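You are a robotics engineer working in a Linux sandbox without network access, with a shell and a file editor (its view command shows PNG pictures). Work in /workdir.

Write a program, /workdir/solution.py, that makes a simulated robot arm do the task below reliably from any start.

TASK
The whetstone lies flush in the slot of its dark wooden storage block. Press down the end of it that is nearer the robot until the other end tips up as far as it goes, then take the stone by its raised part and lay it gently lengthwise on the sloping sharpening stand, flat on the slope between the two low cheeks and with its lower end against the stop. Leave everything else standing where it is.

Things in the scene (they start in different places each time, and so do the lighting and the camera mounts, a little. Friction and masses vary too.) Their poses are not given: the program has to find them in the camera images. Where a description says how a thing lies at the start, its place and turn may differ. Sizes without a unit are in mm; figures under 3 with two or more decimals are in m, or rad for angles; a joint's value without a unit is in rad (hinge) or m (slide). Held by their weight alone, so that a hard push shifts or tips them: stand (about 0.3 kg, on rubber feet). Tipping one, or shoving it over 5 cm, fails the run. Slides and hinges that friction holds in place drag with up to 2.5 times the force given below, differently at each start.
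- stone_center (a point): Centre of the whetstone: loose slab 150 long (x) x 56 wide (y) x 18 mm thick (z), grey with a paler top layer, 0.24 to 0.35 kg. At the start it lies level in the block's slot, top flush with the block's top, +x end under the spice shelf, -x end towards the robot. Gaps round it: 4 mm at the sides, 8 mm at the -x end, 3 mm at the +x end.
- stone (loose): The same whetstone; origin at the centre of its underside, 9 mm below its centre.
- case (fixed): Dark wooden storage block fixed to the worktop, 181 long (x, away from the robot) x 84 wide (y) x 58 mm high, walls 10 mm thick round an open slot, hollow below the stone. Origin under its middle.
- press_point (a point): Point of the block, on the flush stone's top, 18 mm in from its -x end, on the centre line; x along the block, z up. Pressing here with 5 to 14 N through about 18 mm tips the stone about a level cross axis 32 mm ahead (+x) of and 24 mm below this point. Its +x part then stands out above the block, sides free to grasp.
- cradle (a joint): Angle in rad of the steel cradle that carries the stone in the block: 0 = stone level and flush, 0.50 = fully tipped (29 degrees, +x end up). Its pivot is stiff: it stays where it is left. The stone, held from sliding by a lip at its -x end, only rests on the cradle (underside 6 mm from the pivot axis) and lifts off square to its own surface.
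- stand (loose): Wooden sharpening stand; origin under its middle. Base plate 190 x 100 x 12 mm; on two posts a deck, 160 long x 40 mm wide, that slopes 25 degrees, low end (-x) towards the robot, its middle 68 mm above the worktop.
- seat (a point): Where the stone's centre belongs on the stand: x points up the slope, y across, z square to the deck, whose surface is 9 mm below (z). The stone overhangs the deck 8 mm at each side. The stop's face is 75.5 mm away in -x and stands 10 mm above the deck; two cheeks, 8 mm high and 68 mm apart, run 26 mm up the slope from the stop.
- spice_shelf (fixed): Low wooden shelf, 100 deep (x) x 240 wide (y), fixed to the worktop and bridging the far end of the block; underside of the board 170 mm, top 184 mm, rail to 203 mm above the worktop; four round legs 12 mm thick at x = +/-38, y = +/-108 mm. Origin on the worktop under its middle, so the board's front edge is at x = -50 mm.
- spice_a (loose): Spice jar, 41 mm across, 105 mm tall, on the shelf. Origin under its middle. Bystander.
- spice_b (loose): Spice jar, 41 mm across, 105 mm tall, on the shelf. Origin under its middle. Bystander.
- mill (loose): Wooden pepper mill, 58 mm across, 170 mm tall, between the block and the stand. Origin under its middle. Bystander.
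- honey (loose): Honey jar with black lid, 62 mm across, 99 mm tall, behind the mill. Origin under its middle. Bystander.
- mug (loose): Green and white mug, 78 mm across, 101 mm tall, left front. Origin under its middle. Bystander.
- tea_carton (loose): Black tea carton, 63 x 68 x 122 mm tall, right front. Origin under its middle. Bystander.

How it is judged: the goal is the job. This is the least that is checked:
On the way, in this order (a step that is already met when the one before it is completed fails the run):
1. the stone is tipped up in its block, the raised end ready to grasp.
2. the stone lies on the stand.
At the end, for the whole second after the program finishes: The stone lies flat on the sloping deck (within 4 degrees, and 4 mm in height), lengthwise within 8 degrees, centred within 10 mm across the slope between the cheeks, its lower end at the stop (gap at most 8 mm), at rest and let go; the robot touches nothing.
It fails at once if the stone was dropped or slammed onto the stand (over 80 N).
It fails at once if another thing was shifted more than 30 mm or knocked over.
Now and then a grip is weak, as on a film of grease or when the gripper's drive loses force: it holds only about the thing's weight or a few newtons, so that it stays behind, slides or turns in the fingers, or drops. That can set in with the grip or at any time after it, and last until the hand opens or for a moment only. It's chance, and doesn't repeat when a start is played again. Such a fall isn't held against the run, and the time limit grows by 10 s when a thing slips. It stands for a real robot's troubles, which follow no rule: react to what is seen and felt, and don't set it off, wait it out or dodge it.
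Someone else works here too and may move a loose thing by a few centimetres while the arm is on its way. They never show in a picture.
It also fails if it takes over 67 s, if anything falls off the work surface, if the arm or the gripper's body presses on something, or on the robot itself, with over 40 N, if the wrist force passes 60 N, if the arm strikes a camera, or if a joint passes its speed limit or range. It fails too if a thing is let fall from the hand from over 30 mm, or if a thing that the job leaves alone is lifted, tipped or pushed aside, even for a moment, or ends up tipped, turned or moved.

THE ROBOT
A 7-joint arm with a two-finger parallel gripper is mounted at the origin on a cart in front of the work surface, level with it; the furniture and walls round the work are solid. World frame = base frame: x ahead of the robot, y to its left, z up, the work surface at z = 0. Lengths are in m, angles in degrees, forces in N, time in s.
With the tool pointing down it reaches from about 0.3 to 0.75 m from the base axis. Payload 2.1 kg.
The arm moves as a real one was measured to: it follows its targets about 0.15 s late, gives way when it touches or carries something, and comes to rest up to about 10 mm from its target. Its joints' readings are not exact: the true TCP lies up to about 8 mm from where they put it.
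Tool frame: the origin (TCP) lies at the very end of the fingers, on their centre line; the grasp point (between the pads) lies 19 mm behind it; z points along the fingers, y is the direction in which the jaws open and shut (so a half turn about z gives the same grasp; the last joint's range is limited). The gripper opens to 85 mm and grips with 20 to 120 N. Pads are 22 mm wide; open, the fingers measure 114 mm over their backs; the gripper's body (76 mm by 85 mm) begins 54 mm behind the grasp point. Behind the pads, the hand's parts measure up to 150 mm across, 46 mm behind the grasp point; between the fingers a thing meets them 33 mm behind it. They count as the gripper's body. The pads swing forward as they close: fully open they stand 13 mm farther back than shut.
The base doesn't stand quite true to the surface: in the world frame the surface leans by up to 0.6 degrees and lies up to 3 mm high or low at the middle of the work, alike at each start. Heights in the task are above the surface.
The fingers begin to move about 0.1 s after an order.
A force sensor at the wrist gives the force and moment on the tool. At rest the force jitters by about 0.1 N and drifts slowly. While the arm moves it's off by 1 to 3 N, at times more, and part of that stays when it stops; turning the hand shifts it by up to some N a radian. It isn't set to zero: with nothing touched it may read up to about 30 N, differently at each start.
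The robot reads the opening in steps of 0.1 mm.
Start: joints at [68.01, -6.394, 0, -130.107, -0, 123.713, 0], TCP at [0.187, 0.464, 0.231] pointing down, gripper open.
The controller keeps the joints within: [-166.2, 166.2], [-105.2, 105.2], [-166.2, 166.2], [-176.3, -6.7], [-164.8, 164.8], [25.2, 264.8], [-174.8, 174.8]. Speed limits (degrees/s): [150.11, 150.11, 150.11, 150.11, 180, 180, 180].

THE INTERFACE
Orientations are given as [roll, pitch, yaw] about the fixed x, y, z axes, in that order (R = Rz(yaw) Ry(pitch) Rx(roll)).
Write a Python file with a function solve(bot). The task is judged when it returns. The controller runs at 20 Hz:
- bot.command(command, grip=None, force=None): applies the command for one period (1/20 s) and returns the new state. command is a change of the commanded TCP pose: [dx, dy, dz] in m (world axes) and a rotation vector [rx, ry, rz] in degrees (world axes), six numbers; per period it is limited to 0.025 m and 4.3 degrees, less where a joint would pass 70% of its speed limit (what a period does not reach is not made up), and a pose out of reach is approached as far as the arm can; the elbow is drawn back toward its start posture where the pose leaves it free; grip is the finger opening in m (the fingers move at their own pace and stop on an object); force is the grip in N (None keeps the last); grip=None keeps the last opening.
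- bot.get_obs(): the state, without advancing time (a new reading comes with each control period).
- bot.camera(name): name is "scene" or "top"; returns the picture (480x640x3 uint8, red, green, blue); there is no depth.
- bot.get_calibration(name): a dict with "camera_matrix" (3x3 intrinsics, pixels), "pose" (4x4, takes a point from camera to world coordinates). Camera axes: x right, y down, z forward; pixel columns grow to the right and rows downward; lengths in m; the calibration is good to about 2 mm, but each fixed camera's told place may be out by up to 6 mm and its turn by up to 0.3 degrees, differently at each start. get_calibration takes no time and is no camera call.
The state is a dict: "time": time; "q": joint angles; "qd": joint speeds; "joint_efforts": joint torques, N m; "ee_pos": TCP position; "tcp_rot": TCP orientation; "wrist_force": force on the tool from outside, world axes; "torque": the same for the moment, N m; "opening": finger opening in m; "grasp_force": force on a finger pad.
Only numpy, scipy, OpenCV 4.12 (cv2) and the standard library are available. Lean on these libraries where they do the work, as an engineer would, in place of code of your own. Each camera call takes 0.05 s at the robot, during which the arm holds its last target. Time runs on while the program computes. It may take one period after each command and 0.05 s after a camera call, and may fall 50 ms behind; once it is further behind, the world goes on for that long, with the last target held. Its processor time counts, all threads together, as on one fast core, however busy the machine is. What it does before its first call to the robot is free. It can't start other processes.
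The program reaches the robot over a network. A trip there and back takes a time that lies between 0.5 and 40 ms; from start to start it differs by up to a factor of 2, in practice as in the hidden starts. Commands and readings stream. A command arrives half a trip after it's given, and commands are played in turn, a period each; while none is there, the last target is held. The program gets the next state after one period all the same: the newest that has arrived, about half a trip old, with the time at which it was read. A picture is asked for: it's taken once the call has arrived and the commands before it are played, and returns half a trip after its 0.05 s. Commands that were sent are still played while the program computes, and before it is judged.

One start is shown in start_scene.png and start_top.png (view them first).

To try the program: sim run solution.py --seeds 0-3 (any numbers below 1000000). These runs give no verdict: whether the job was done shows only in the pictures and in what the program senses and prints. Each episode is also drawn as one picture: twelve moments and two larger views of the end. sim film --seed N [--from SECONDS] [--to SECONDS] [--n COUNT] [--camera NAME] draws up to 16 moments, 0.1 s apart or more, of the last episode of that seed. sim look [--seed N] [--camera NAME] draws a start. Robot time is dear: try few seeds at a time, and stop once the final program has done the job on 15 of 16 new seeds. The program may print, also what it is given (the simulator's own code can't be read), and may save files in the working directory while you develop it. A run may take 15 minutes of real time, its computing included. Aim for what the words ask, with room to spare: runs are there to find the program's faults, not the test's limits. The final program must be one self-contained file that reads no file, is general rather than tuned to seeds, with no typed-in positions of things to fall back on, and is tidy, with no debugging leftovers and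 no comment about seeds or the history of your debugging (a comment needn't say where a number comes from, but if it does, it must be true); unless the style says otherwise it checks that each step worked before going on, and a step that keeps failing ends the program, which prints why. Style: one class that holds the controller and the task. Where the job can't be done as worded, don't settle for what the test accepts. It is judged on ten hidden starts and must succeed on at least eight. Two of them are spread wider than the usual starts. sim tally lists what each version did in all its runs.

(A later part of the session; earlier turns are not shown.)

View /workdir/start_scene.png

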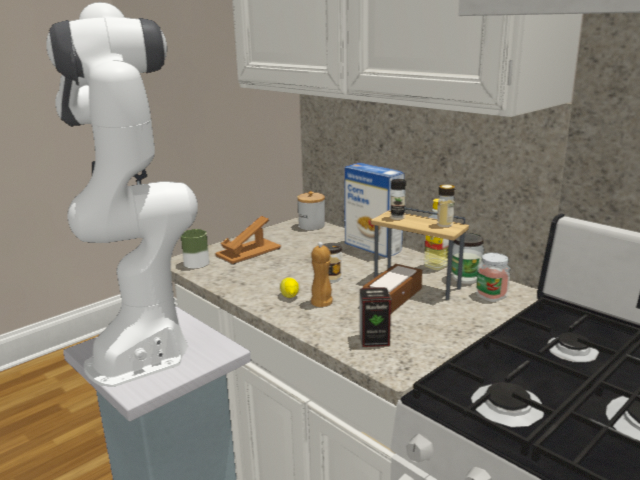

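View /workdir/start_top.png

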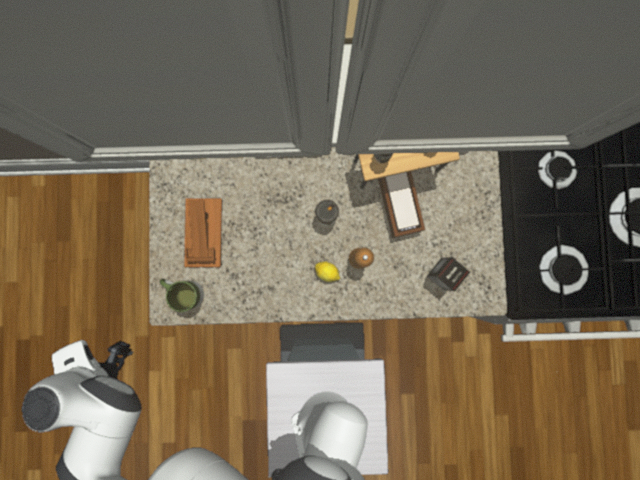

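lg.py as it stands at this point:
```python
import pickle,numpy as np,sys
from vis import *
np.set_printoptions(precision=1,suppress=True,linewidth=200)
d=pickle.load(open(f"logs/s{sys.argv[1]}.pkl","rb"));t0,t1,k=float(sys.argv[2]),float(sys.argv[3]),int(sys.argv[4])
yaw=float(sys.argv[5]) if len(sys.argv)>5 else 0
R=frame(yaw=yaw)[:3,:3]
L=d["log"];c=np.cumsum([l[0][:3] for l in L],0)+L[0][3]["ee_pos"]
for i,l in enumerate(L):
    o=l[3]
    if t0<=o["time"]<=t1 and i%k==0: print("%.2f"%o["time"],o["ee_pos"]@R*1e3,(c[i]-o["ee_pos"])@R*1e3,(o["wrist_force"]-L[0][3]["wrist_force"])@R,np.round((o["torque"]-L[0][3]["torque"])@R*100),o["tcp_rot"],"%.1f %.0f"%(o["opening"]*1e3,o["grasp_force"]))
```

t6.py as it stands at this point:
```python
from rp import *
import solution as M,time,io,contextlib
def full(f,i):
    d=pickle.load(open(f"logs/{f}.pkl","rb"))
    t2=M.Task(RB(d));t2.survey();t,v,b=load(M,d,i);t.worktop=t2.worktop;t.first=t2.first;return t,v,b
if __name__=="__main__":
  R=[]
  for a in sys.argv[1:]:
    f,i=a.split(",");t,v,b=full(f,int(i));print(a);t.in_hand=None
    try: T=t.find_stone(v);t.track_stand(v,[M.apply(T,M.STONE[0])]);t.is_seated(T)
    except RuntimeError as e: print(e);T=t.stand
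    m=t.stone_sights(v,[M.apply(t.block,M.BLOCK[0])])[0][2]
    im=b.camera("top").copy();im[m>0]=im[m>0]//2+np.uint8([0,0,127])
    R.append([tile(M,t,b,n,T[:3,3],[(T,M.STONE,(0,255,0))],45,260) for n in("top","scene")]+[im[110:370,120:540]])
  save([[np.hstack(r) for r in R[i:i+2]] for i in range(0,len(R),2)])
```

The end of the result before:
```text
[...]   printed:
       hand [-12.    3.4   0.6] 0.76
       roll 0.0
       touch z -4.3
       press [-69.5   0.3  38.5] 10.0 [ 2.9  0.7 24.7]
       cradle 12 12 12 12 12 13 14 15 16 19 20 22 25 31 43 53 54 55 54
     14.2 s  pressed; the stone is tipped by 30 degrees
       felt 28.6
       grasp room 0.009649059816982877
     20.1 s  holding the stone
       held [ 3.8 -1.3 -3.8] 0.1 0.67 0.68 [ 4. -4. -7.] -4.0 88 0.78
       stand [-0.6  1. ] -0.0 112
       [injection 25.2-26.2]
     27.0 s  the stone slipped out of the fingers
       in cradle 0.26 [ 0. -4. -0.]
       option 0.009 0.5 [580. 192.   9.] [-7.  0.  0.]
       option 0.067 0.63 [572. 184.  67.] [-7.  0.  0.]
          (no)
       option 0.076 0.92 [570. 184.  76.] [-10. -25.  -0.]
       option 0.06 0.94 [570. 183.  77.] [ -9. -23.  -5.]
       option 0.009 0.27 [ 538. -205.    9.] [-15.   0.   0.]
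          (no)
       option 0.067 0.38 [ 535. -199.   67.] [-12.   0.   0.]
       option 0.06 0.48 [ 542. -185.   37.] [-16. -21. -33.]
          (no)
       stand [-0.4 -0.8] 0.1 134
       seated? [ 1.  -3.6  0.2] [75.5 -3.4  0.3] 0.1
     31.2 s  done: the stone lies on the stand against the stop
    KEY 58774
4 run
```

```bash
cd /workdir; ls -t pics | head -6; python3 lg.py 3 24.6 28 2 -0.168; python3 lg.py 1 24.5 29 3 0.265; cat > t10.py <<'E'
from t6 import *
R=[]
for f,idx in(("s1",(3,4,5)),("s3",(3,)),("s2",(3,))):
  print(times(f))
  for i in idx:
    t,v,b=full(f,i)
    if t.in_hand is None: T0=T=t.find_stone(v)
    else: T0=t.held_pose();t.track_held_stone(v,.0175 if i<5 else .005,1);T=t.held_pose()
    R.append([tile(M,t,b,n,T[:3,3],[(T,M.STONE,(0,255,0)),(T0,M.STONE,(255,0,0))],42,340) for n in("top","scene")])
save([list(r) for r in zip(*R)])
E
python3 t10.py | grep -v -e option -e "(no)"
```

View /workdir/pics/z.png

```bash
cd /workdir; sed -n '/^# -* the task/,$p' solution.py
```

```text
film_33_4.png
film_33_3.png
film_33_2.png
film_33_1.png
film_29_3.png
film_29_2.png
24.62 [ 478.  -102.5  172.2] [11.9 -5.6  6. ] [ 0.1 -0.4 -2.8] [  5. 137.   5.] [179.8 -40.1  -8.8] 54.7 105
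24.73 [ 480.3 -103.8  171.3] [10.1 -4.9  6.7] [ 0.2 -0.7 -3. ] [  6. 135.   2.] [179.4 -40.   -8.5] 54.7 105
24.82 [ 481.8 -104.8  170.7] [ 8.5 -4.1  7.2] [ 0.2 -0.4 -3.3] [  5. 135.   3.] [179.1 -39.9  -8.4] 54.7 105
24.93 [ 482.4 -105.4  170.2] [ 7.4 -3.4  5.7] [ 0.3 -0.5 -3. ] [  7. 134.   3.] [179.  -39.8  -8.5] 54.7 105
25.02 [ 482.3 -105.8  169.4] [ 6.9 -2.8  4.5] [ 0.3 -0.2 -2.6] [  8. 133.   5.] [179.1 -39.7  -8.8] 54.7 105
25.12 [ 482.1 -106.1  167.9] [ 6.7 -2.1  4. ] [ 0.  -0.2 -3.2] [  8. 136.   4.] [179.3 -39.6  -9.2] 54.7 105
25.23 [ 481.9 -106.4  166.1] [ 6.4 -1.4  3.9] [ 0.3 -0.4 -3.1] [  7. 136.   4.] [179.5 -39.6  -9.5] 54.7 105
25.32 [ 481.8 -106.5  164.2] [ 6.1 -0.9  3.8] [ 0.1 -0.5 -2.4] [  5. 135.   3.] [179.6 -39.6  -9.6] 54.7 105
25.43 [ 482.5 -106.5  163.4] [ 5.  -0.4  2.5] [-4.2 -0.1  3.5] [ -1. 162.  -3.] [179.7 -39.8  -9.8] 54.7 106
25.52 [ 482.8 -106.6  163.1] [ 5.5 -0.3  2.7] [-7.9  0.4  9.2] [  6. 187.  -2.] [179.7 -40.2  -9.9] 54.7 106
25.62 [ 483.1 -106.6  163. ] [ 7.8 -0.2  2.4] [ 0.3 -1.3  1.2] [-22.  61.  -6.] [179.7 -40.5  -9.9] 54.7 105
25.73 [ 484.4 -106.3  163.7] [11.2 -0.5  1. ] [-0.8 -0.6 -1. ] [ -2. 128.  -1.] [179.7 -40.6  -9.8] 54.7 106
25.82 [ 486.3 -106.1  163.8] [14.7 -0.8 -0.2] [-1.8 -0.5  0.1] [ -2. 129.  -1.] [179.7 -40.3  -9.7] 54.7 106
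25.93 [ 490.8 -105.9  163.7] [15.8 -1.  -1.1] [-1.  -1.1 -1.2] [ -7. 129.  -3.] [179.9 -39.4  -9.5] 54.7 106
26.02 [ 496.8 -105.3  163.5] [15.2 -1.7 -1.9] [-0.2 -0.5 -2.9] [ -1. 126.   1.] [-179.9  -37.9   -9.3] 54.7 106
26.12 [ 502.7 -104.5  162.8] [14.8 -2.7 -2.3] [ 0.1  0.2 -3.1] [  7. 124.   6.] [-179.8  -36.3   -9.1] 54.7 105
26.23 [ 507.9 -104.5  161.8] [14.9 -2.9 -2.8] [-7.1 -0.1  7.1] [ 19. 227.  13.] [-179.8  -34.6   -9. ] 54.7 106
26.32 [ 512.5 -105.   161.4] [15.7 -2.7 -4.1] [-4.8 -0.9  4.4] [  1. 199.   5.] [-179.6  -33.1   -9.1] 54.7 106
26.43 [ 517.2 -105.3  160.7] [16.2 -2.5 -5.4] [-7.7 -1.8  9.1] [-35. 243.  -4.] [-179.3  -31.5   -9.4] 54.7 106
26.52 [ 522.6 -105.8  159.9] [16.  -2.1 -6.8] [-11.9  -2.4  14.9] [-47. 290.  -4.] [-178.9  -30.   -10.1] 54.7 107
26.62 [ 528.4 -106.3  158.9] [ 0.1 -1.7 -2.4] [-9.6 -2.7 13.6] [-43. 283.  -5.] [-178.5  -28.6  -10.6] 54.7 106
26.73 [ 531.4 -105.4  158.2] [-2.9 -2.5 -1.7] [-7.5 -1.4 16.7] [-21. 173.  -6.] [-179.   -28.2  -10.2] 54.7 106
26.82 [ 531.7 -105.3  158.2] [-3.2 -2.7 -1.6] [-8.6  0.  17.5] [ 54. 193.  14.] [-179.1  -28.2  -10.1] 54.7 106
26.93 [ 531.6 -105.2  158.3] [-5.6 -3.  -1.8] [-8.5 -0.3 14.7] [ 29. 220.   8.] [-179.1  -28.2  -10.1] 54.7 106
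27.02 [ 531.1 -105.2  158.4] [-7.  -3.2 -0.1] [-6.3 -0.4 13.8] [ 37. 159.   8.] [-179.2  -28.2  -10.1] 54.7 106
27.12 [ 530.3 -104.8  158.6] [-6.7 -3.3  4.6] [-5.1  0.8 12.2] [ 72. 129.  18.] [-179.4  -28.4   -9.9] 54.7 106
27.23 [ 529.2 -104.1  159.2] [-4.2 -3.4 12.9] [-4.   1.8  8.6] [ 95. 125.  26.] [-179.9  -29.    -9.7] 54.7 105
27.32 [ 527.4 -103.5  160.1] [ 0.5 -3.  23.7] [-1.7  1.1 -0.4] [ 61. 126.  22.] [179.6 -29.6  -9.5] 54.7 105
27.43 [ 527.  -105.2  162.9] [-5.4 -3.5  1.2] [-0.2  0.1 -3. ] [10. 99.  4.] [178.8 -30.4  -9.2] 54.7 104
27.52 [ 525.5 -107.5  162.6] [-3.9 -1.2  1.5] [ 0.2 -1.  -3.9] [  6. 105.   0.] [178.6 -30.5  -9.3] 54.7 104
27.62 [ 523.2 -107.5  160.4] [-1.6 -1.2  3.7] [ 0.4 -0.4 -3.6] [ 12. 108.   4.] [178.6 -30.2  -9.4] 54.7 104
27.73 [ 522.6 -107.3  159.8] [-0.3 -0.8  5.9] [ 0.5 -0.6 -3. ] [ 12. 103.   5.] [178.7 -30.1  -9.4] 54.7 104
27.82 [ 522.8 -107.5  160. ] [0.8 0.1 9.2] [ 0.3 -0.6 -3.1] [ 12. 105.   5.] [178.6 -30.2  -9.4] 54.7 104
27.93 [ 523.4 -108.2  160.8] [ 2.4  1.9 14.5] [ 0.6 -0.5 -3.7] [ 10. 106.   3.] [178.6 -30.4  -9.5] 54.7 104
24.52 [ 499.5 -419.5  131.9] [10.4 -8.2  0.7] [-1.9  0.7 -3.4] [39. 70. -4.] [179.9 -25.6  -2.2] 55.9 20
24.67 [ 499.6 -419.7  132. ] [10.2 -8.1  1.3] [-1.9  1.  -3.2] [42. 67. -3.] [179.5 -25.6  -2.1] 55.9 20
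25.14 [ 498.6 -423.1  131.1] [11.3 -3.9  2.2] [-1.8  0.6 -3.1] [42. 70. -2.] [179.2 -26.1  -2.2] 55.9 20
25.29 [ 499.2 -422.6  131.5] [10.7 -3.  -1.7] [-1.8  0.8 -2.9] [42. 69. -3.] [179.2 -26.2  -2.1] 55.9 20
25.44 [ 498.8 -422.1  129.2] [10.9 -2.3 -6.2] [-2.2  0.3 -2.8] [39. 68. -3.] [179.3 -26.2  -2. ] 55.9 20
25.59 [ 498.7 -419.7  123.2] [11.  -3.9 -5.1] [-2.2  0.7 -3.3] [40. 71. -2.] [179.8 -26.4  -2. ] 55.9 20
25.74 [ 499.4 -418.   117.4] [10.1 -5.9 -0.7] [-2.   0.3 -3.8] [38. 74. -3.] [-179.7  -26.7   -2. ] 55.9 20
25.89 [ 500.  -417.8  114.8] [ 9.2 -6.8  2.1] [-1.9  0.7 -3.6] [38. 74. -3.] [-179.5  -27.    -2. ] 55.9 20
26.04 [ 500.1 -418.   115. ] [ 8.4 -7.2  2.8] [-1.9  0.5 -3.1] [38. 72. -3.] [-179.6  -27.1   -2. ] 55.9 20
26.19 [ 499.9 -418.3  115.1] [ 8.1 -7.5  3.5] [-2.1  0.7 -3.4] [40. 74. -3.] [-179.8  -27.1   -2. ] 55.9 20
26.34 [ 499.5 -419.3  115.5] [ 8.  -6.9  0.1] [-1.8  0.6 -3.2] [39. 74. -3.] [-180.   -27.1   -2. ] 55.9 20
26.49 [ 499.  -419.6  115.3] [ 8.1 -6.6 -2.8] [-1.9  0.7 -3.4] [41. 71. -3.] [179.8 -27.1  -1.9] 55.9 20
26.64 [ 497.9 -420.1  113.9] [ 9.3 -6.  -4.4] [-1.9  0.6 -3. ] [39. 73. -4.] [179.6 -27.   -1.9] 55.9 20
26.79 [ 496.7 -419.6  110.8] [10.9 -6.3 -4.2] [-2.2  0.6 -3.1] [39. 72. -3.] [179.6 -26.8  -1.9] 55.9 20
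26.94 [ 496.3 -418.6  107.5] [12.2 -7.4 -4. ] [-2.1  1.  -3. ] [42. 73. -2.] [179.8 -26.7  -1.9] 55.9 20
27.09 [ 496.6 -418.8  105. ] [12.9 -7.6 -4.5] [-2.2  0.8 -2.7] [42. 74. -2.] [180.  -26.7  -2. ] 55.9 20
27.24 [ 497.  -419.5  103. ] [13.2 -7.1 -5.4] [-2.3  1.1 -1.4] [48. 79. -2.] [-180.   -26.7   -2. ] 55.9 20
27.39 [ 497.9 -419.9  100.9] [12.7 -6.6 -1.2] [-2.4  1.4 -0.2] [51. 80. -3.] [180.  -26.7  -2.1] 55.9 20
27.54 [ 498.3 -420.1  100.8] [11.5 -5.8  0.4] [-3.9  1.7 -0.6] [ 75. 119.   3.] [179.8 -26.7  -2. ] 55.9 19
27.69 [ 498.4 -420.1  100.9] [10.3 -5.2  2. ] [-3.8  1.7 -0.8] [ 74. 115.   1.] [179.7 -26.7  -2. ] 55.9 19
27.84 [ 498.7 -420.   101.3] [ 9.1 -4.7  2.9] [-3.7  1.4 -1.3] [ 63. 119.   1.] [179.6 -26.8  -1.8] 55.9 19
27.99 [ 499.1 -420.5  103.2] [ 7.7 -3.7  1.9] [-3.   1.3 -2. ] [ 60. 103.  -0.] [179.5 -27.   -1.8] 55.9 19
28.14 [ 499.3 -421.4  105.6] [ 6.2 -1.9 -0.5] [-2.4  1.  -2.3] [50. 92. -2.] [179.5 -27.2  -1.8] 55.9 19
28.29 [ 499.1 -421.6  106.4] [ 4.  -0.2 -2.6] [-2.   0.3 -2.5] [38. 77. -4.] [179.6 -27.4  -1.8] 55.9 19
28.44 [ 497.8 -420.6  105.3] [ 3.   0.3 -3. ] [-2.2  0.4 -2.6] [38. 78. -3.] [179.8 -27.3  -1.9] 55.9 19
28.59 [ 495.7 -419.1  103.6] [ 2.7 -0.  -2.6] [-2.2  0.5 -2.2] [37. 78. -3.] [180.  -27.   -1.9] 55.9 19
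28.74 [ 493.5 -417.8  102.3] [ 2.3 -0.4 -2.4] [-2.2  0.7 -2.3] [37. 77. -4.] [-179.9  -26.9   -2. ] 55.9 19
28.89 [ 491.  -416.7  100.9] [ 2.1 -0.7 -2.2] [-1.9  0.5 -2.4] [38. 74. -1.] [-179.9  -26.7   -2. ] 55.9 19
[0.1167, 3.5083, 11.0417, 21.6167, 24.85, 30.425, 35.5083]
   held [-1.3  7.5  3.8] 0.0 0.73 0.73 [0. 8. 2.] 0.0 108 0.72
   held [ 1.3  0.6 -0.6] 0.0 0.81 0.81 [ 0.  0. -1.] 0.0 123 0.88
   held [-0.  -0.4  0.2] 0.0 0.85 0.85 [ 0.  0. -1.] 0.0 117 0.76
[0.1167, 3.9583, 11.325, 21.9583, 29.45, 35.6833]
   held [ 35.1   0.7 -21.7] 50.7 0.45 0.78 [ 8.  8. -7.] 52.0 84 0.83
[0.1167, 5.4833, 13.2917, 26.5417, 29.95, 42.775, 45.175, 50.425, 55.4]
   in cradle 0.28 [ 2. -1. -0.]
```

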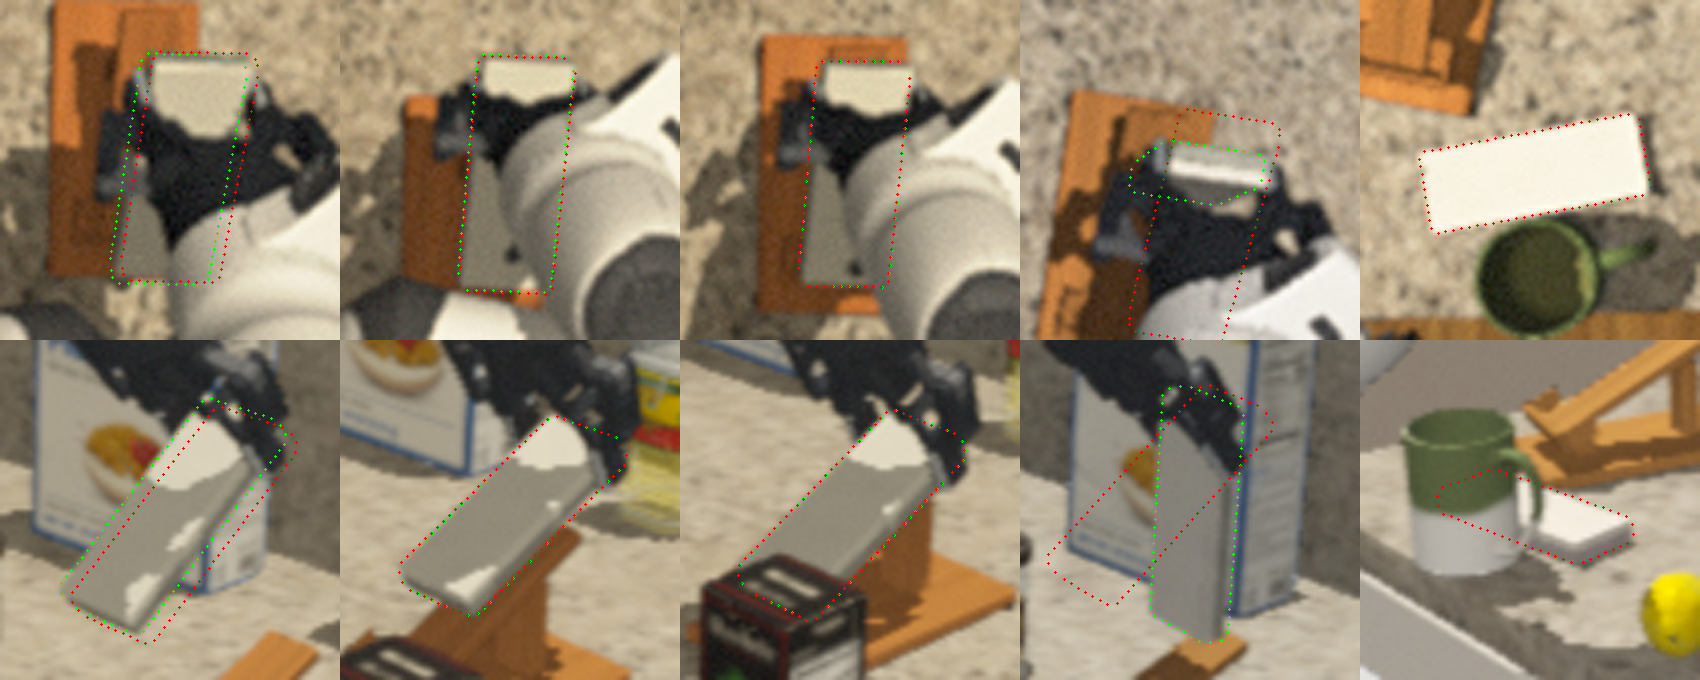

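```text
# ---------------------------------------------------------------- the task

PERIOD = 0.05
SQUEEZE = 100.0
WIDE = 0.082
TRIM_LIMIT = np.array([0.06] * 3 + [0.15] * 3)
NO_SERVO = np.zeros((6, 6))
CARRY_HEIGHT = 0.30  # clears the mill even if the stone swings down in the fingers
JOINT_PACE = 60.0  # degrees/s
ATTEMPTS = 5


class Task:
    """The arm's controller and the job. A step that fails raises RuntimeError with the reason."""

    def __init__(self, bot):
        self.bot = bot
        self.cameras = {name: bot.get_calibration(name) for name in ("top", "scene")}
        self.state = bot.get_obs()
        self.forces = [self.state["wrist_force"]]
        self.goal = self.reading()  # where the reading should be
        self.trail = [self.goal] * 5  # the last goals, which the arm follows late
        self.sent = self.goal  # the commanded pose
        self.trim = np.zeros(6)  # integral correction between goal and command
        self.offset = np.zeros(3)  # TCP as the cameras see it, less the reading
        self.opening, self.squeeze = None, None
        self.white = self.first = self.worktop = self.block = self.stand = None
        self.in_hand = None  # the stone's pose in the tool frame while it is held

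    def say(self, text):
        print(f"{self.state['time']:5.1f} s  {text}")

    # ------------------------------------------------------------- motion

    def reading(self):
        pose = frame(*self.state["ee_pos"])
        pose[:3, :3] = Rotation.from_euler("xyz", self.state["tcp_rot"], degrees=True).as_matrix()
        return pose

    def tool(self):
        return shifted(self.reading(), self.offset)

    def force(self, periods=2):
        return np.mean(self.forces[-periods:], axis=0)

    def step(self, goal=None, servo=np.eye(6)):
        """One control period. `servo` selects the directions in which the arm's sag is trimmed out."""
        if goal is not None:
            self.goal = goal
        self.trail = self.trail[1:] + [self.goal]
        earlier, due, later = self.trail[:3]
        velocity = (later[:3, 3] - earlier[:3, 3]) / (2 * PERIOD)
        spin = turn_between(earlier, later) / (2 * PERIOD)
        error = np.r_[due[:3, 3] - self.state["ee_pos"], turn_between(self.reading(), due)]
        # Lag along the path, and error during fast motion, say little about the sag.
        error[:3] -= velocity * (error[:3] @ velocity) / (velocity @ velocity + 0.04 ** 2)
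        gain = 0.14 / (1 + velocity @ velocity / 0.15 ** 2 + spin @ spin / 0.2 ** 2)
        self.trim = np.clip(self.trim + gain * servo @ error, -TRIM_LIMIT, TRIM_LIMIT)

        target = shifted(self.goal, self.trim[:3])
        target[:3, :3] = Rotation.from_rotvec(self.trim[3:]).as_matrix() @ target[:3, :3]
        travel, turn = target[:3, 3] - self.sent[:3, 3], turn_between(self.sent, target)
        travel /= max(1, np.linalg.norm(travel) / 0.024)
        turn /= max(1, np.linalg.norm(turn) / np.radians(4.2))
        self.sent = shifted(self.sent, travel)
        self.sent[:3, :3] = Rotation.from_rotvec(turn).as_matrix() @ self.sent[:3, :3]
        self.state = self.bot.command(np.r_[travel, np.degrees(turn)], grip=self.opening, force=self.squeeze)
        self.forces.append(self.state["wrist_force"])

    def hold(self, seconds):
        for _ in range(round(seconds / PERIOD)):
            self.step(servo=NO_SERVO)

    def settle(self, tolerance=0.0015, seconds=0.9):
        for _ in range(round(seconds / PERIOD)):
            self.step()
            if (np.linalg.norm(self.goal[:3, 3] - self.state["ee_pos"]) < tolerance
                    and np.linalg.norm(turn_between(self.goal, self.reading())) < 8 * tolerance
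                    and abs(self.state["qd"]).max() < 1500 * tolerance):
                return

    def rebase(self):
        """Make the present place the goal without changing what is commanded."""
        lead = self.goal[:3, 3] - self.state["ee_pos"]
        self.trim[:3] += lead
        self.goal = shifted(self.goal, -lead)
        self.trail = [self.goal] * 5

    def move(self, *legs, until=None, servo=np.eye(6), bump=14.0):
        """Follow (pose, speed) legs with rounded corners; False if `until` stopped the move."""
        start = Rotation.from_matrix(self.goal[:3, :3])
        path = [np.r_[self.goal[:3, 3], 0, 0, 0]]
        for pose, speed in legs:
            end = np.r_[pose[:3, 3] - self.offset, turn_between(self.goal, pose)]
            change = end - path[-1]
            seconds = np.linalg.norm(np.r_[change[:3] / speed, change[3:] / [0.65, 0.65, 1.0]])
            path.extend(np.linspace(path[-1], end, int(seconds / PERIOD) + 2)[1:])
        half = 8 if max(speed for _, speed in legs) > 0.15 else 5
        window = np.hanning(2 * half + 1)
        path = np.pad(path, ((half - 2, half - 2), (0, 0)), mode="edge")
        path = convolve1d(path, window / window.sum(), axis=0, mode="nearest")
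        zero, progress, pace = self.force(4), 0.0, 1.0
        while progress < len(path) - 1:
            # Slow down where the joints have to turn fast, as they do with the wrist stretched out.
            pace += 0.35 * (np.clip(pace * JOINT_PACE / (abs(self.state["qd"]).max() + 1), 0.25, 1) - pace)
            progress += pace
            point = np.array([np.interp(progress, range(len(path)), column) for column in path.T])
            goal = frame(*point[:3])
            goal[:3, :3] = (Rotation.from_rotvec(point[3:]) * start).as_matrix()
            self.step(goal, servo)
            if until is not None and until():
                return False
            if np.linalg.norm(self.force() - zero) > bump:
                self.goal = self.trail[0]
                self.hold(0.3)
                raise RuntimeError("the hand met something unexpected")
        return True

    def feel(self, direction, limit, distance, speed=0.02):
        """Creep along a direction; True if a force of `limit` opposed it within the distance."""
        zero, start, origin = self.force(4), self.goal, self.state["ee_pos"]
        servo = np.eye(6)
        servo[:3, :3] -= np.outer(direction, direction)
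        touched = False
        for travelled in np.arange(speed * PERIOD, distance + 0.02, speed * PERIOD):
            self.step(shifted(start, direction * travelled), servo)
            touched = (zero - self.force()) @ direction > limit
            if touched or (self.state["ee_pos"] - origin) @ direction > distance:
                break
        self.rebase()
        return touched

    def hand_empty(self):
        return self.state["opening"] < 0.045

    def grip_failing(self):
        return self.hand_empty() or self.state["grasp_force"] < 0.3 * SQUEEZE

    def check_held(self):
        if self.hand_empty():
            raise RuntimeError("the stone slipped out of the fingers")

    # --------------------------------------------------------- perception

    def look(self):
        images = {name: self.bot.camera(name).astype(np.float32) for name in self.cameras}
        self.state = self.bot.get_obs()
        if self.white is None:
            middle = plan_view(self.cameras["top"], images["top"], 0)[15:90, 40:-40] + 1
            self.white = np.median(middle / middle[..., 1:2], axis=(0, 1)) * np.median(middle[..., 1])
        return {name: features(image / self.white) for name, image in images.items()}

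    def cues(self, views, feature, parts, solids=(), names=("top", "scene")):
        return [(self.cameras[name], views[name][feature], parts, cover(self.cameras[name], solids, 2))
                for name in names]

    def stone_cues(self, views, solids):
        """The stone's silhouette and, lest it be taken for that, the edge of its pale top."""
        return (self.cues(views, "grey", STONE, solids, ["top"]) + self.cues(views, "pale", PALE_LAYER, solids, ["top"])
                + self.cues(views, "colour", STONE, solids, ["scene"])
                + self.cues(views, "colour", PALE_LAYER, solids, ["scene"]))

    def hand_solids(self):
        solids = arm_solids(self.state["q"]) + [apply(self.tool(), part) for part in hand_parts(self.state["opening"])]
        return solids if self.in_hand is None else solids + [apply(self.held_pose(), STONE[0])]

    def held_pose(self):
        return self.tool() @ self.in_hand

    def survey(self):
        """Find the worktop, the stand and the block while the arm is out of view."""
        views = self.first = self.look()
        top, yaws, loose = self.cameras["top"], np.radians(span(63, 7)), (0.02, 0.02, 0.2)
        tints = cv2.blur(views["top"]["tints"], (5, 5))
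        area = cover(top, [box(AREA_X, AREA_Y, (0,))]) > 0
        bare = blobs(area & (abs(tints[..., :2]) < (0.03, 0.045)).all(-1) & (tints[..., 2] < 0.7), 11)
        if not bare:
            raise RuntimeError("the worktop was not found")
        self.worktop = cv2.fillConvexPoly(np.zeros(area.shape, np.uint8), cv2.convexHull(np.vstack(bare[:2])), 1)

        _, start = match_template(plan_view(top, views["top"]["redness"], 0.012), stand_template, yaws)
        self.stand, _, share = fit_edges(self.cues(views, "wood", STAND, names=["top"]), level, start, loose, (5, 3, 2))
        if share < 0.5:
            raise RuntimeError("the stand was not found")
        _, start = match_template(plan_view(top, views["top"]["redness"], BLOCK_TOP), block_template, yaws)
        board = [apply(level(start), SHELF[0])]
        cues = self.cues(views, "pale", FLUSH_FACE, board, ["top"]) + self.cues(views, "dark", BLOCK, board, ["top"])
        self.block, _, share = fit_edges(cues, level, start, loose, (4, 2, 1.5))
        if share < 0.4:
            raise RuntimeError("the block was not found")
        self.register_scene_camera(views)

    def register_scene_camera(self, views):
        """Correct the scene camera's pose so that it sees block and stand where the top camera does."""
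        middle = frame(*(self.block[:3, 3] + self.stand[:3, 3]) / 2)
        cues = []
        for feature, pose, parts in (("wood", self.stand, STAND), ("wood", self.block, BLOCK),
                                     ("pale", self.block, FLUSH_FACE)):
            cues += self.cues(views, feature, [apply(relative(middle, pose), part) for part in parts], names=["scene"])
        eye = self.cameras["scene"]["pose"]
        _, shift = best_shift(cues, middle, grid(span(0.03, 0.002), span(0.03, 0.002), [0]) @ eye[:3, :3].T)
        seen, _, _ = fit_edges(cues, lambda p: middle @ frame(*p), np.r_[shift, 0, 0, 0], [0.006] * 3 + [0.008] * 3)
        self.cameras["scene"] = dict(self.cameras["scene"], pose=middle @ relative(seen, eye))

    def find_bystanders(self, views, stone):
        """Each loose bystander as an upright cylinder (x, y, radius, height)."""
        top = self.cameras["top"]
        known = ([apply(self.block, part) for part in BLOCK + SHELF] + [apply(self.stand, part) for part in STAND]
                 + [apply(stone, STONE[0])])
        free = self.worktop & (1 - cover(top, known, 3))
        found = []
        for weights, radius, height in BYSTANDERS.values():
            likeness = np.maximum(views["top"]["tints"] @ np.float32(weights), 0) * free
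            _, (x, y, _) = match_template(plan_view(top, likeness, 0.6 * height), disc_template)
            found.append((x, y, radius, height))
            free &= 1 - cover(top, [ring(radius, 0, height) + [x, y, 0]], 2)
        return found

    def furniture(self):
        """Points on the block's walls, the shelf and the stand."""
        walls = box_surface(BLOCK[0])
        walls = walls[(abs(walls[:, :2]) > (0.08, 0.0315)).any(1)]
        stand = np.vstack([box_surface(part) for part in STAND])
        x, y, z = apply(np.linalg.inv(SEAT), stand).T
        stand = stand[(x < -0.075) | (abs(y) > 0.033) | (z < -0.008)]  # open between the cheeks
        shelf = [box_surface(part) for part in SHELF]
        return np.vstack([apply(self.block, np.vstack([walls] + shelf)), apply(self.stand, stand)])

    def obstacles(self, views, stone):
        """Points on everything that the hand has to keep clear of."""
        points = [self.furniture()]
        for x, y, radius, height in self.find_bystanders(views, stone):
            points += [ring(radius, *np.arange(0, height, 0.008)) + [x, y, 0]]
            points += [ring(r, height) + [x, y, 0] for r in np.linspace(0.005, radius, 4)]
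        return np.vstack(points)

    def viewing_tilt(self, place, yaw):
        """Tilt of the hand at which the top camera sees the fingers past the wrist."""
        ray = place - self.cameras["top"]["pose"][:3, 3]
        return np.radians(34) + np.arctan2(ray[:2] @ [np.cos(yaw), np.sin(yaw)], -ray[2]).clip(0, 0.14)

    def sight_hand(self, base):
        """Show the shut hand to the cameras above a frame, and measure how far off the readings are."""
        self.opening, self.squeeze = 0.0, SQUEEZE
        pose = base @ frame(z=0.235, slope=self.viewing_tilt(base[:3, 3], heading(base))) @ DOWN
        here, there = self.tool(), shifted(pose, 0.035 * UP - 0.02 * base[:3, 0])
        legs = [(shifted(here, UP * (0.26 - here[2, 3])), 0.2), (there, 0.3), (pose, 0.15)]
        if abs(bearing(there) - bearing(here)) > 0.7:
            # Swing round the base, hand upright, so that the elbow doesn't fold up.
            midway = (bearing(there) + bearing(here)) / 2
            legs.insert(1, (frame(yaw=midway) @ frame(0.44, 0, 0.27, slope=0.15) @ DOWN, 0.3))
        self.move(*legs)
        self.settle(0.004)
        for _ in range(2):
            views, tool = self.look(), self.tool()
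            cues = self.cues(views, "dark", SHUT_HAND, [apply(tool, part) for part in WRIST])
            _, shift = best_shift(cues, tool, grid(span(0.024, 0.002), span(0.024, 0.002), span(0.016, 0.002)))
            seen, _, share = fit_edges(cues, lambda p: shifted(tool, p), shift, [0.005] * 3, (2, 1.5))
            if share > 0.3:
                self.offset = self.offset + seen[:3, 3] - tool[:3, 3]
                print("   hand", np.round(self.offset * 1e3, 1), round(share, 2))  #DBG
                return
            self.move((shifted(pose, 0.03 * (UP - base[:3, 0])), 0.1))
            self.settle(0.004)
        raise RuntimeError("the hand was not found in the pictures")

    def track_stand(self, views, solids):
        """Find the stand again, since someone may have moved it; returns how far it has gone."""
        cues = self.cues(views, "wood", STAND, solids)
        shifts = grid(span(0.06, 0.003), span(0.06, 0.003), [0])
        tries = [(*best_shift(cues, self.stand @ frame(yaw=yaw), shifts), yaw) for yaw in np.radians(span(24, 4))]
        _, shift, yaw = max(tries, key=lambda found: found[0] - 0.1 * abs(found[2]))
        coarse = shifted(self.stand @ frame(yaw=yaw), shift)
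        pose, count, _ = fit_edges(cues, lambda p: coarse @ level(p), np.zeros(3), (0.005, 0.005, 0.04))
        if count < 25:
            raise RuntimeError("the stand was lost from sight")
        moved = np.linalg.norm(apply(pose, STAND[0]) - apply(self.stand, STAND[0]), axis=1).max()
< truncated lines 278-355 >
... 3].round(3), round(evidence, 2), np.round(pose[:3, 3] * 1e3), np.round(Rotation.from_matrix(pose[:3, :3]).as_euler("ZYX", degrees=True)))  #DBG
                if min(clearance(pose, STONE, solid), apply(pose, STONE[0])[:, 2].min()) > -0.006:
                    options.append((evidence - 0.1 * leaning, pose, leaning))
                else: print("      (no)")  #DBG
        evidence, pose, leaning = max(options, key=lambda option: option[0])
        if evidence < 0.45:
            raise RuntimeError("the stone is nowhere to be seen")
        loose = 1 if leaning else 0.1
        sigma = [0.004, 0.004, 0.004 * loose, 0.04, 0.05 * loose, 0.05 * loose]
        return fit_edges(self.stone_cues(views, self.hand_solids()), lambda p: pose @ frame(*p), np.zeros(6), sigma, (2, 1.5))[0]

    # ---------------------------------------------------------- the steps

    def tip_stone(self, views, flush):
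        """Press the stone's near end down to the cradle's stop; returns the stone's pose."""
        things = self.obstacles(views, self.block @ cradled(0))
        things = things[things[:, 2] > BLOCK_TOP + 0.001]
        self.sight_hand(self.block @ frame(x=-0.01))
        ray = self.state["ee_pos"] - self.cameras["top"]["pose"][:3, 3]

        def at(x, z, roll):
            return self.block @ frame(x, 0, z, roll=roll) @ DOWN

        for x, firmness in ((-0.056, 24), (-0.051, 32), (-0.06, 38)):
            # Lean away from a bystander that stands close beside the block.
            roll = max(np.radians([0, 6, -6, 12, -12]), key=lambda r: min(
                clearance(at(x, z, r), hand_parts(0), things) for z in (0.04, 0.07, 0.1, 0.13)) - 0.03 * abs(r))
            print("   roll", np.degrees(roll))  #DBG
            self.move((at(x, max(0.14, self.tool()[2, 3] - 0.04), roll), 0.2), (at(x, 0.1, roll), 0.16),
                      (at(x, 0.073, roll), 0.07))
            self.settle(0.002, 0.6)
            zero = self.force(4)
            if not self.feel(-UP, 2.5, 0.05):
                raise RuntimeError("the fingers did not find the stone's top")
            if flush:
                # The touch gives the height that the top camera can't tell.
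                print("   touch z", round((BLOCK_TOP - self.tool()[2, 3]) * 1e3, 1))  #DBG
                self.offset = self.offset + ray / ray[2] * (BLOCK_TOP - self.tool()[2, 3])
                flush = False
            felt = self.press(zero, firmness)
            self.move((at(x, 0.14, roll), 0.14), bump=np.inf)
            seen = self.cradle_angle(self.look())
            angle = felt if seen is None else seen
            self.say(f"pressed; the stone is tipped by {np.degrees(angle):.0f} degrees")
            print("   felt", np.degrees(felt).round(1))  #DBG
            if angle > FULL_TIP - 0.055:
                return self.block @ cradled(FULL_TIP)
        raise RuntimeError("the stone does not tip all the way")

    def press(self, zero, firmness):
        """Push down, drawing back with the turning stone, until the force rises at the stop; then ease off.

        Returns the cradle angle that the fingertips' place implies.
        """
        start, axes, top = self.goal, self.block[:3, :3], self.tool()[2, 3]
        lead, drag, sink = np.zeros(2), 0.0, 0.0
        while sink < 0.075:
            height, push = self.tool()[2, 3], (self.force() - zero) @ axes
            if height > BLOCK_TOP - 0.009:
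                drag = max(drag, push[2])
            if push[2] > np.clip(drag + 9, firmness, 40):
                break
            sink += 0.001
            lead += 0.0003 * (push[:2] - [0.3 * push[2], 0])
            self.step(shifted(start, axes @ [lead[0] - 0.4 * (top - height), lead[1], -sink]), NO_SERVO)
        self.hold(0.15)
        edge = apply(relative(self.block, self.tool()), [0.011, 0, 0])
        print("   press", np.round(apply(np.linalg.inv(self.block), self.tool()[:3, 3]) * 1e3, 1), round(drag, 1), np.round(push, 1))  #DBG
        self.move((shifted(start, self.offset - 0.006 * axes[:, 0] - 0.008 * UP), 0.14), servo=NO_SERVO, bump=np.inf)
        return min(np.linspace(0, FULL_TIP, 26), key=lambda a: abs(apply(np.linalg.inv(cradled(a)), edge)[2] - 0.009))

    def plan_grasp(self, stone, things):
        """The grasp across the stone with the most room round it: (tool pose, stone pose, opening)."""
        options = []
        for flip, along, lean, opening in itertools.product(
                (0, np.pi), (0.036, 0.048, 0.02, 0, -0.02), np.radians([0, -12, -24]), (WIDE, 0.07)):
            pose = stone @ frame(yaw=flip)
            tool = pose @ frame(along, 0, -0.004, slope=lean) @ frame(z=-0.01) @ DOWN
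            tips = apply(tool, box((-0.011, 0.011), (-0.035, 0.035), (-0.004,)))
            tool = shifted(tool, -tool[:3, 2] * max(0, 0.002 - tips[:, 2].min()))
            twist = abs((heading(tool @ DOWN) - bearing(tool) + np.pi) % (2 * np.pi) - np.pi)
            if twist > np.radians(115) or tool[2, 2] > -np.cos(np.radians(42)):
                continue
            room = min(clearance(tool @ frame(z=-back), hand_parts(opening), things) for back in (0, 0.03, 0.06))
            merit = min(room, 0.01) - 0.015 * abs(lean) - 0.05 * abs(along - 0.02) - 0.001 * twist + 0.2 * opening
            options.append((merit, room, tool, pose, opening))
        options = [option for option in options if option[1] > -0.002]
        if not options:
            raise RuntimeError("there is no room to grasp the stone")
        print("   grasp room", max(options, key=lambda option: option[0])[1])  #DBG
        return max(options, key=lambda option: option[0])[2:]

    def pick(self, grasp, stone, opening):
        """Close on the stone and lift it clear of what it lay in or on."""
        self.opening, self.squeeze = opening, SQUEEZE
        above = grasp @ frame(z=-0.08)
        legs = [(above, 0.15), (grasp @ frame(z=-0.02), 0.09)]
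        if self.tool()[2, 3] > 0.2:
            legs.insert(0, (shifted(above, UP * (0.23 - above[2, 3])), 0.2))
        self.move(*legs)
        zero = self.force(4)
        if not self.move((grasp, 0.04), until=lambda: np.linalg.norm(self.force() - zero) > 5):
            self.move((self.tool() @ frame(z=-0.003), 0.05))
        self.settle(0.002, 0.5)
        self.opening = 0.0
        self.hold(0.55)
        if self.grip_failing() or self.state["opening"] > 0.062:
            raise RuntimeError("the fingers have no firm hold of the stone")
        self.in_hand = relative(self.tool(), stone)

        # Under the shelf the stone must be drawn back before it can go up.
        corners = apply(relative(self.block, stone), STONE[0])
        beneath = abs(corners[:, 1]).min() < 0.14
        back = -self.block[:3, 0] * max(0, corners[:, 0].max() - SHELF_EDGE + 0.016) * beneath
        start = shifted(self.goal, self.offset)
        lift = [(shifted(start, 0.02 * UP), 0.05), (shifted(start, 0.05 * UP), 0.08),
                (shifted(start, 0.06 * UP + back), 0.08), (shifted(start, 0.1 * UP + 1.1 * back), 0.14)]
        if not self.move(*lift, until=lambda: self.hand_empty() or (
                self.grip_failing() and self.tool()[2, 3] < start[2, 3] + 0.025)):
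            if not self.hand_empty():
                self.move((start, 0.06), until=lambda: self.force()[2] - zero[2] > 6)
            self.in_hand = None
            raise RuntimeError("the grip gave way on lifting")
        self.say("holding the stone")

    def over_seat(self, gap, height, pitch):
        """Tool pose that holds the stone's heel `gap` from the stop, `height` straight above the deck."""
        heel = self.stand @ SEAT @ HEEL @ frame(x=gap, slope=pitch)
        return shifted(heel @ np.linalg.inv(self.in_hand @ HEEL), height * UP)

    def carry(self):
        """Bring the stone above the stand and look at both."""
        tilt = self.viewing_tilt(self.stand[:3, 3], heading(self.stand))
        view = self.stand @ frame(0.015, 0, 0.225, slope=tilt) @ DOWN
        here = shifted(self.goal, self.offset)
        legs = [(view, 0.16)]
        if np.linalg.norm(here[:2, 3] - view[:2, 3]) > 0.08:
            legs = [(shifted(pose, UP * (CARRY_HEIGHT - pose[2, 3])), speed)
                    for pose, speed in ((here, 0.22), (view, 0.28))] + legs
        self.move(*legs, until=self.hand_empty)
        self.settle(0.003)
        self.check_held()
        views = self.look()
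        self.track_held_stone(views, reach=0.0175, trust=1.0)
        self.track_stand(views, self.hand_solids())

    def seat(self):
        """Touch the deck above the cheeks, slide down just clear of it to the stop, and set the stone down."""
        gap, pitch = 0.038, np.radians(1.2)
        zero = self.force(4)
        self.move((self.over_seat(gap, 0.055, pitch), 0.16), (self.over_seat(gap, 0.028, pitch), 0.08),
                  until=lambda: self.hand_empty() or self.force()[2] - zero[2] > 6)
        self.settle(0.002, 0.6)
        self.check_held()
        views = self.look()
        self.track_held_stone(views, reach=0.005, trust=0.5)
        if self.track_stand(views, self.hand_solids()) > 0.007:
            raise RuntimeError("the stand has been moved")
        if self.hand_tilt_at_seat() < 0:
            raise RuntimeError("the stone has shifted in the fingers")
        self.move((self.over_seat(gap, 0.011, pitch), 0.05))
        self.settle(0.0012, 0.5)
        self.check_held()
        self.report("hover")  #DBG
        if not self.feel(-UP, 2.0, 0.028):
            raise RuntimeError("the stone did not touch the deck")
        self.report("touch")  #DBG
        deck = self.stand @ SEAT
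        along, _, normal = deck[:3, :3].T
        height = relative(deck, self.held_pose() @ HEEL)[2, 3] + 0.009
        self.trim[:3] += 0.004 * UP  # takes back what the command had run ahead into the deck
        self.move((shifted(self.over_seat(gap - 0.003, 0, pitch), (height + 0.003) * normal), 0.05))
        self.settle(0.001, 0.4)
        self.report("raised")  #DBG
        ok = self.feel(-along, 1.8, gap + 0.007)
        self.trim[:3] += 0.002 * along
        self.report("slid %s" % ok)  #DBG
        if self.track_stand(self.look(), self.hand_solids()) > 0.012:
            raise RuntimeError("the stand has been moved")
        if not self.feel(-normal, 4.0, 0.018):
            raise RuntimeError("the deck does not carry the stone")
        self.report("down")  #DBG

    def report(self, text):  #DBG
        rel = relative(self.stand @ SEAT, self.held_pose())  #DBG
        self.say(f"{text} {np.round(apply(rel, HEEL[:3, 3]) * 1e3 + [75.5, 0, 9], 1)} {np.round(np.degrees(turn_between(np.eye(4), rel)), 1)}")  #DBG

    def hand_tilt_at_seat(self):
        """How far the hand would lean back towards the robot with the stone flat on the deck."""
        return np.arcsin(self.over_seat(0, 0, 0)[:3, 2] @ self.stand[:3, 0])

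    def lay_down_turned(self):
        """Stand a stone that has swung down on its heel, and let it turn back in a light grip."""
        pitch = np.arctan2(*relative(self.stand @ SEAT, self.held_pose())[[2, 0], 0])
        gap = 0.024
        self.move((self.over_seat(gap, 0.035, pitch), 0.1), (self.over_seat(gap, 0.012, pitch), 0.05),
                  until=self.hand_empty)
        self.settle(0.002, 0.5)
        self.check_held()
        if not self.feel(-UP, 3.0, 0.035):
            raise RuntimeError("the stone's heel did not touch the deck")
        self.report("heel")  #DBG
        self.squeeze = 20.0
        heel, start = self.held_pose() @ HEEL, shifted(self.goal, self.offset)
        pads = relative(heel, start @ frame(z=-0.014))[:3, 3]
        tilt = np.arcsin(start[:3, 2] @ self.stand[:3, 0])
        arc = []
        for share in np.linspace(0, 1, 9)[1:]:
            centre = apply(heel @ frame(slope=-share * pitch), pads) - 0.003 * UP
            hand = frame(*centre, heading(self.stand), tilt + share * (np.radians(8) - tilt))
            arc.append((hand @ DOWN @ frame(z=0.014), 0.06))
        self.move(*arc, until=self.hand_empty)
        self.feel(-UP, 3.0, 0.015)

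    def withdraw(self):
        """Let go, back off along the fingers and take the arm out of the top camera's view."""
        self.in_hand, self.opening = None, 0.074
        self.hold(0.4)
        self.rebase()
        clear = shifted(self.goal, self.offset) @ frame(z=-0.055 if self.tool()[2, 3] < 0.2 else 0)
        side = np.copysign(max(abs(clear[1, 3]), 0.27), clear[1, 3])
        self.move((clear, 0.08), (shifted(clear, UP * max(0, 0.25 - clear[2, 3])), 0.2),
                  (frame(AREA_X[0], side, CARRY_HEIGHT, np.sign(side) * 0.3, 0.15) @ DOWN, 0.25), bump=25)
        self.hold(0.25)

    def is_seated(self, stone):
        on_deck = relative(self.stand @ SEAT, stone)
        ends = apply(on_deck, [[-0.075, 0, 0], [0.075, 0, 0]])
        lower, upper = ends[np.argsort(ends[:, 0])]
        gap = lower[0] + 0.0755
        print("   seated?", np.round(lower * 1e3 + [75.5, 0, 0], 1), np.round(upper * 1e3, 1), np.degrees(np.arccos(abs(on_deck[2, 2]))).round(1))  #DBG
        return (-0.005 < gap < 0.0065 and abs(lower[1]) < 0.008 and abs(upper[1]) < 0.011
                and abs(on_deck[2, 3]) < 0.004 and abs(on_deck[2, 2]) > np.cos(np.radians(4)))

    def run(self):
        self.survey()
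        views = self.first
        stone, sighted = self.tip_stone(views, flush=True), True
        for _ in range(ATTEMPTS):
            try:
                if self.in_hand is None:
                    grasp, stone, opening = self.plan_grasp(stone, self.obstacles(views, stone))
                    if not sighted:
                        self.sight_hand(frame(*grasp[:2, 3], 0, bearing(grasp)))
                    self.pick(grasp, stone, opening)
                self.carry()
                if self.hand_tilt_at_seat() > np.radians(0):
                    self.seat()
                else:
                    self.say("the stone has turned in the fingers")
                    self.lay_down_turned()
            except RuntimeError as trouble:
                self.say(trouble)
                if self.in_hand is not None and not self.hand_empty():
                    continue
            self.withdraw()
            views = self.look()
            stone = self.find_stone(views)
            self.track_stand(views, [apply(stone, STONE[0])])
            if self.is_seated(stone):
                self.say("done: the stone lies on the stand against the stop")
                return
            in_block = relative(self.block, stone)
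            sighted = (abs(in_block[:3, 3]) < (0.03, 0.015, 0.075)).all()
            if sighted and in_block[2, 3] < BLOCK_TOP - 0.002:
                stone = self.tip_stone(views, flush=False)
        raise RuntimeError(f"the stone is not on the stand after {ATTEMPTS} attempts")


def solve(bot):
    task = Task(bot)
    try:
        task.run()
    except RuntimeError as trouble:
        task.say(f"giving up: {trouble}")
```

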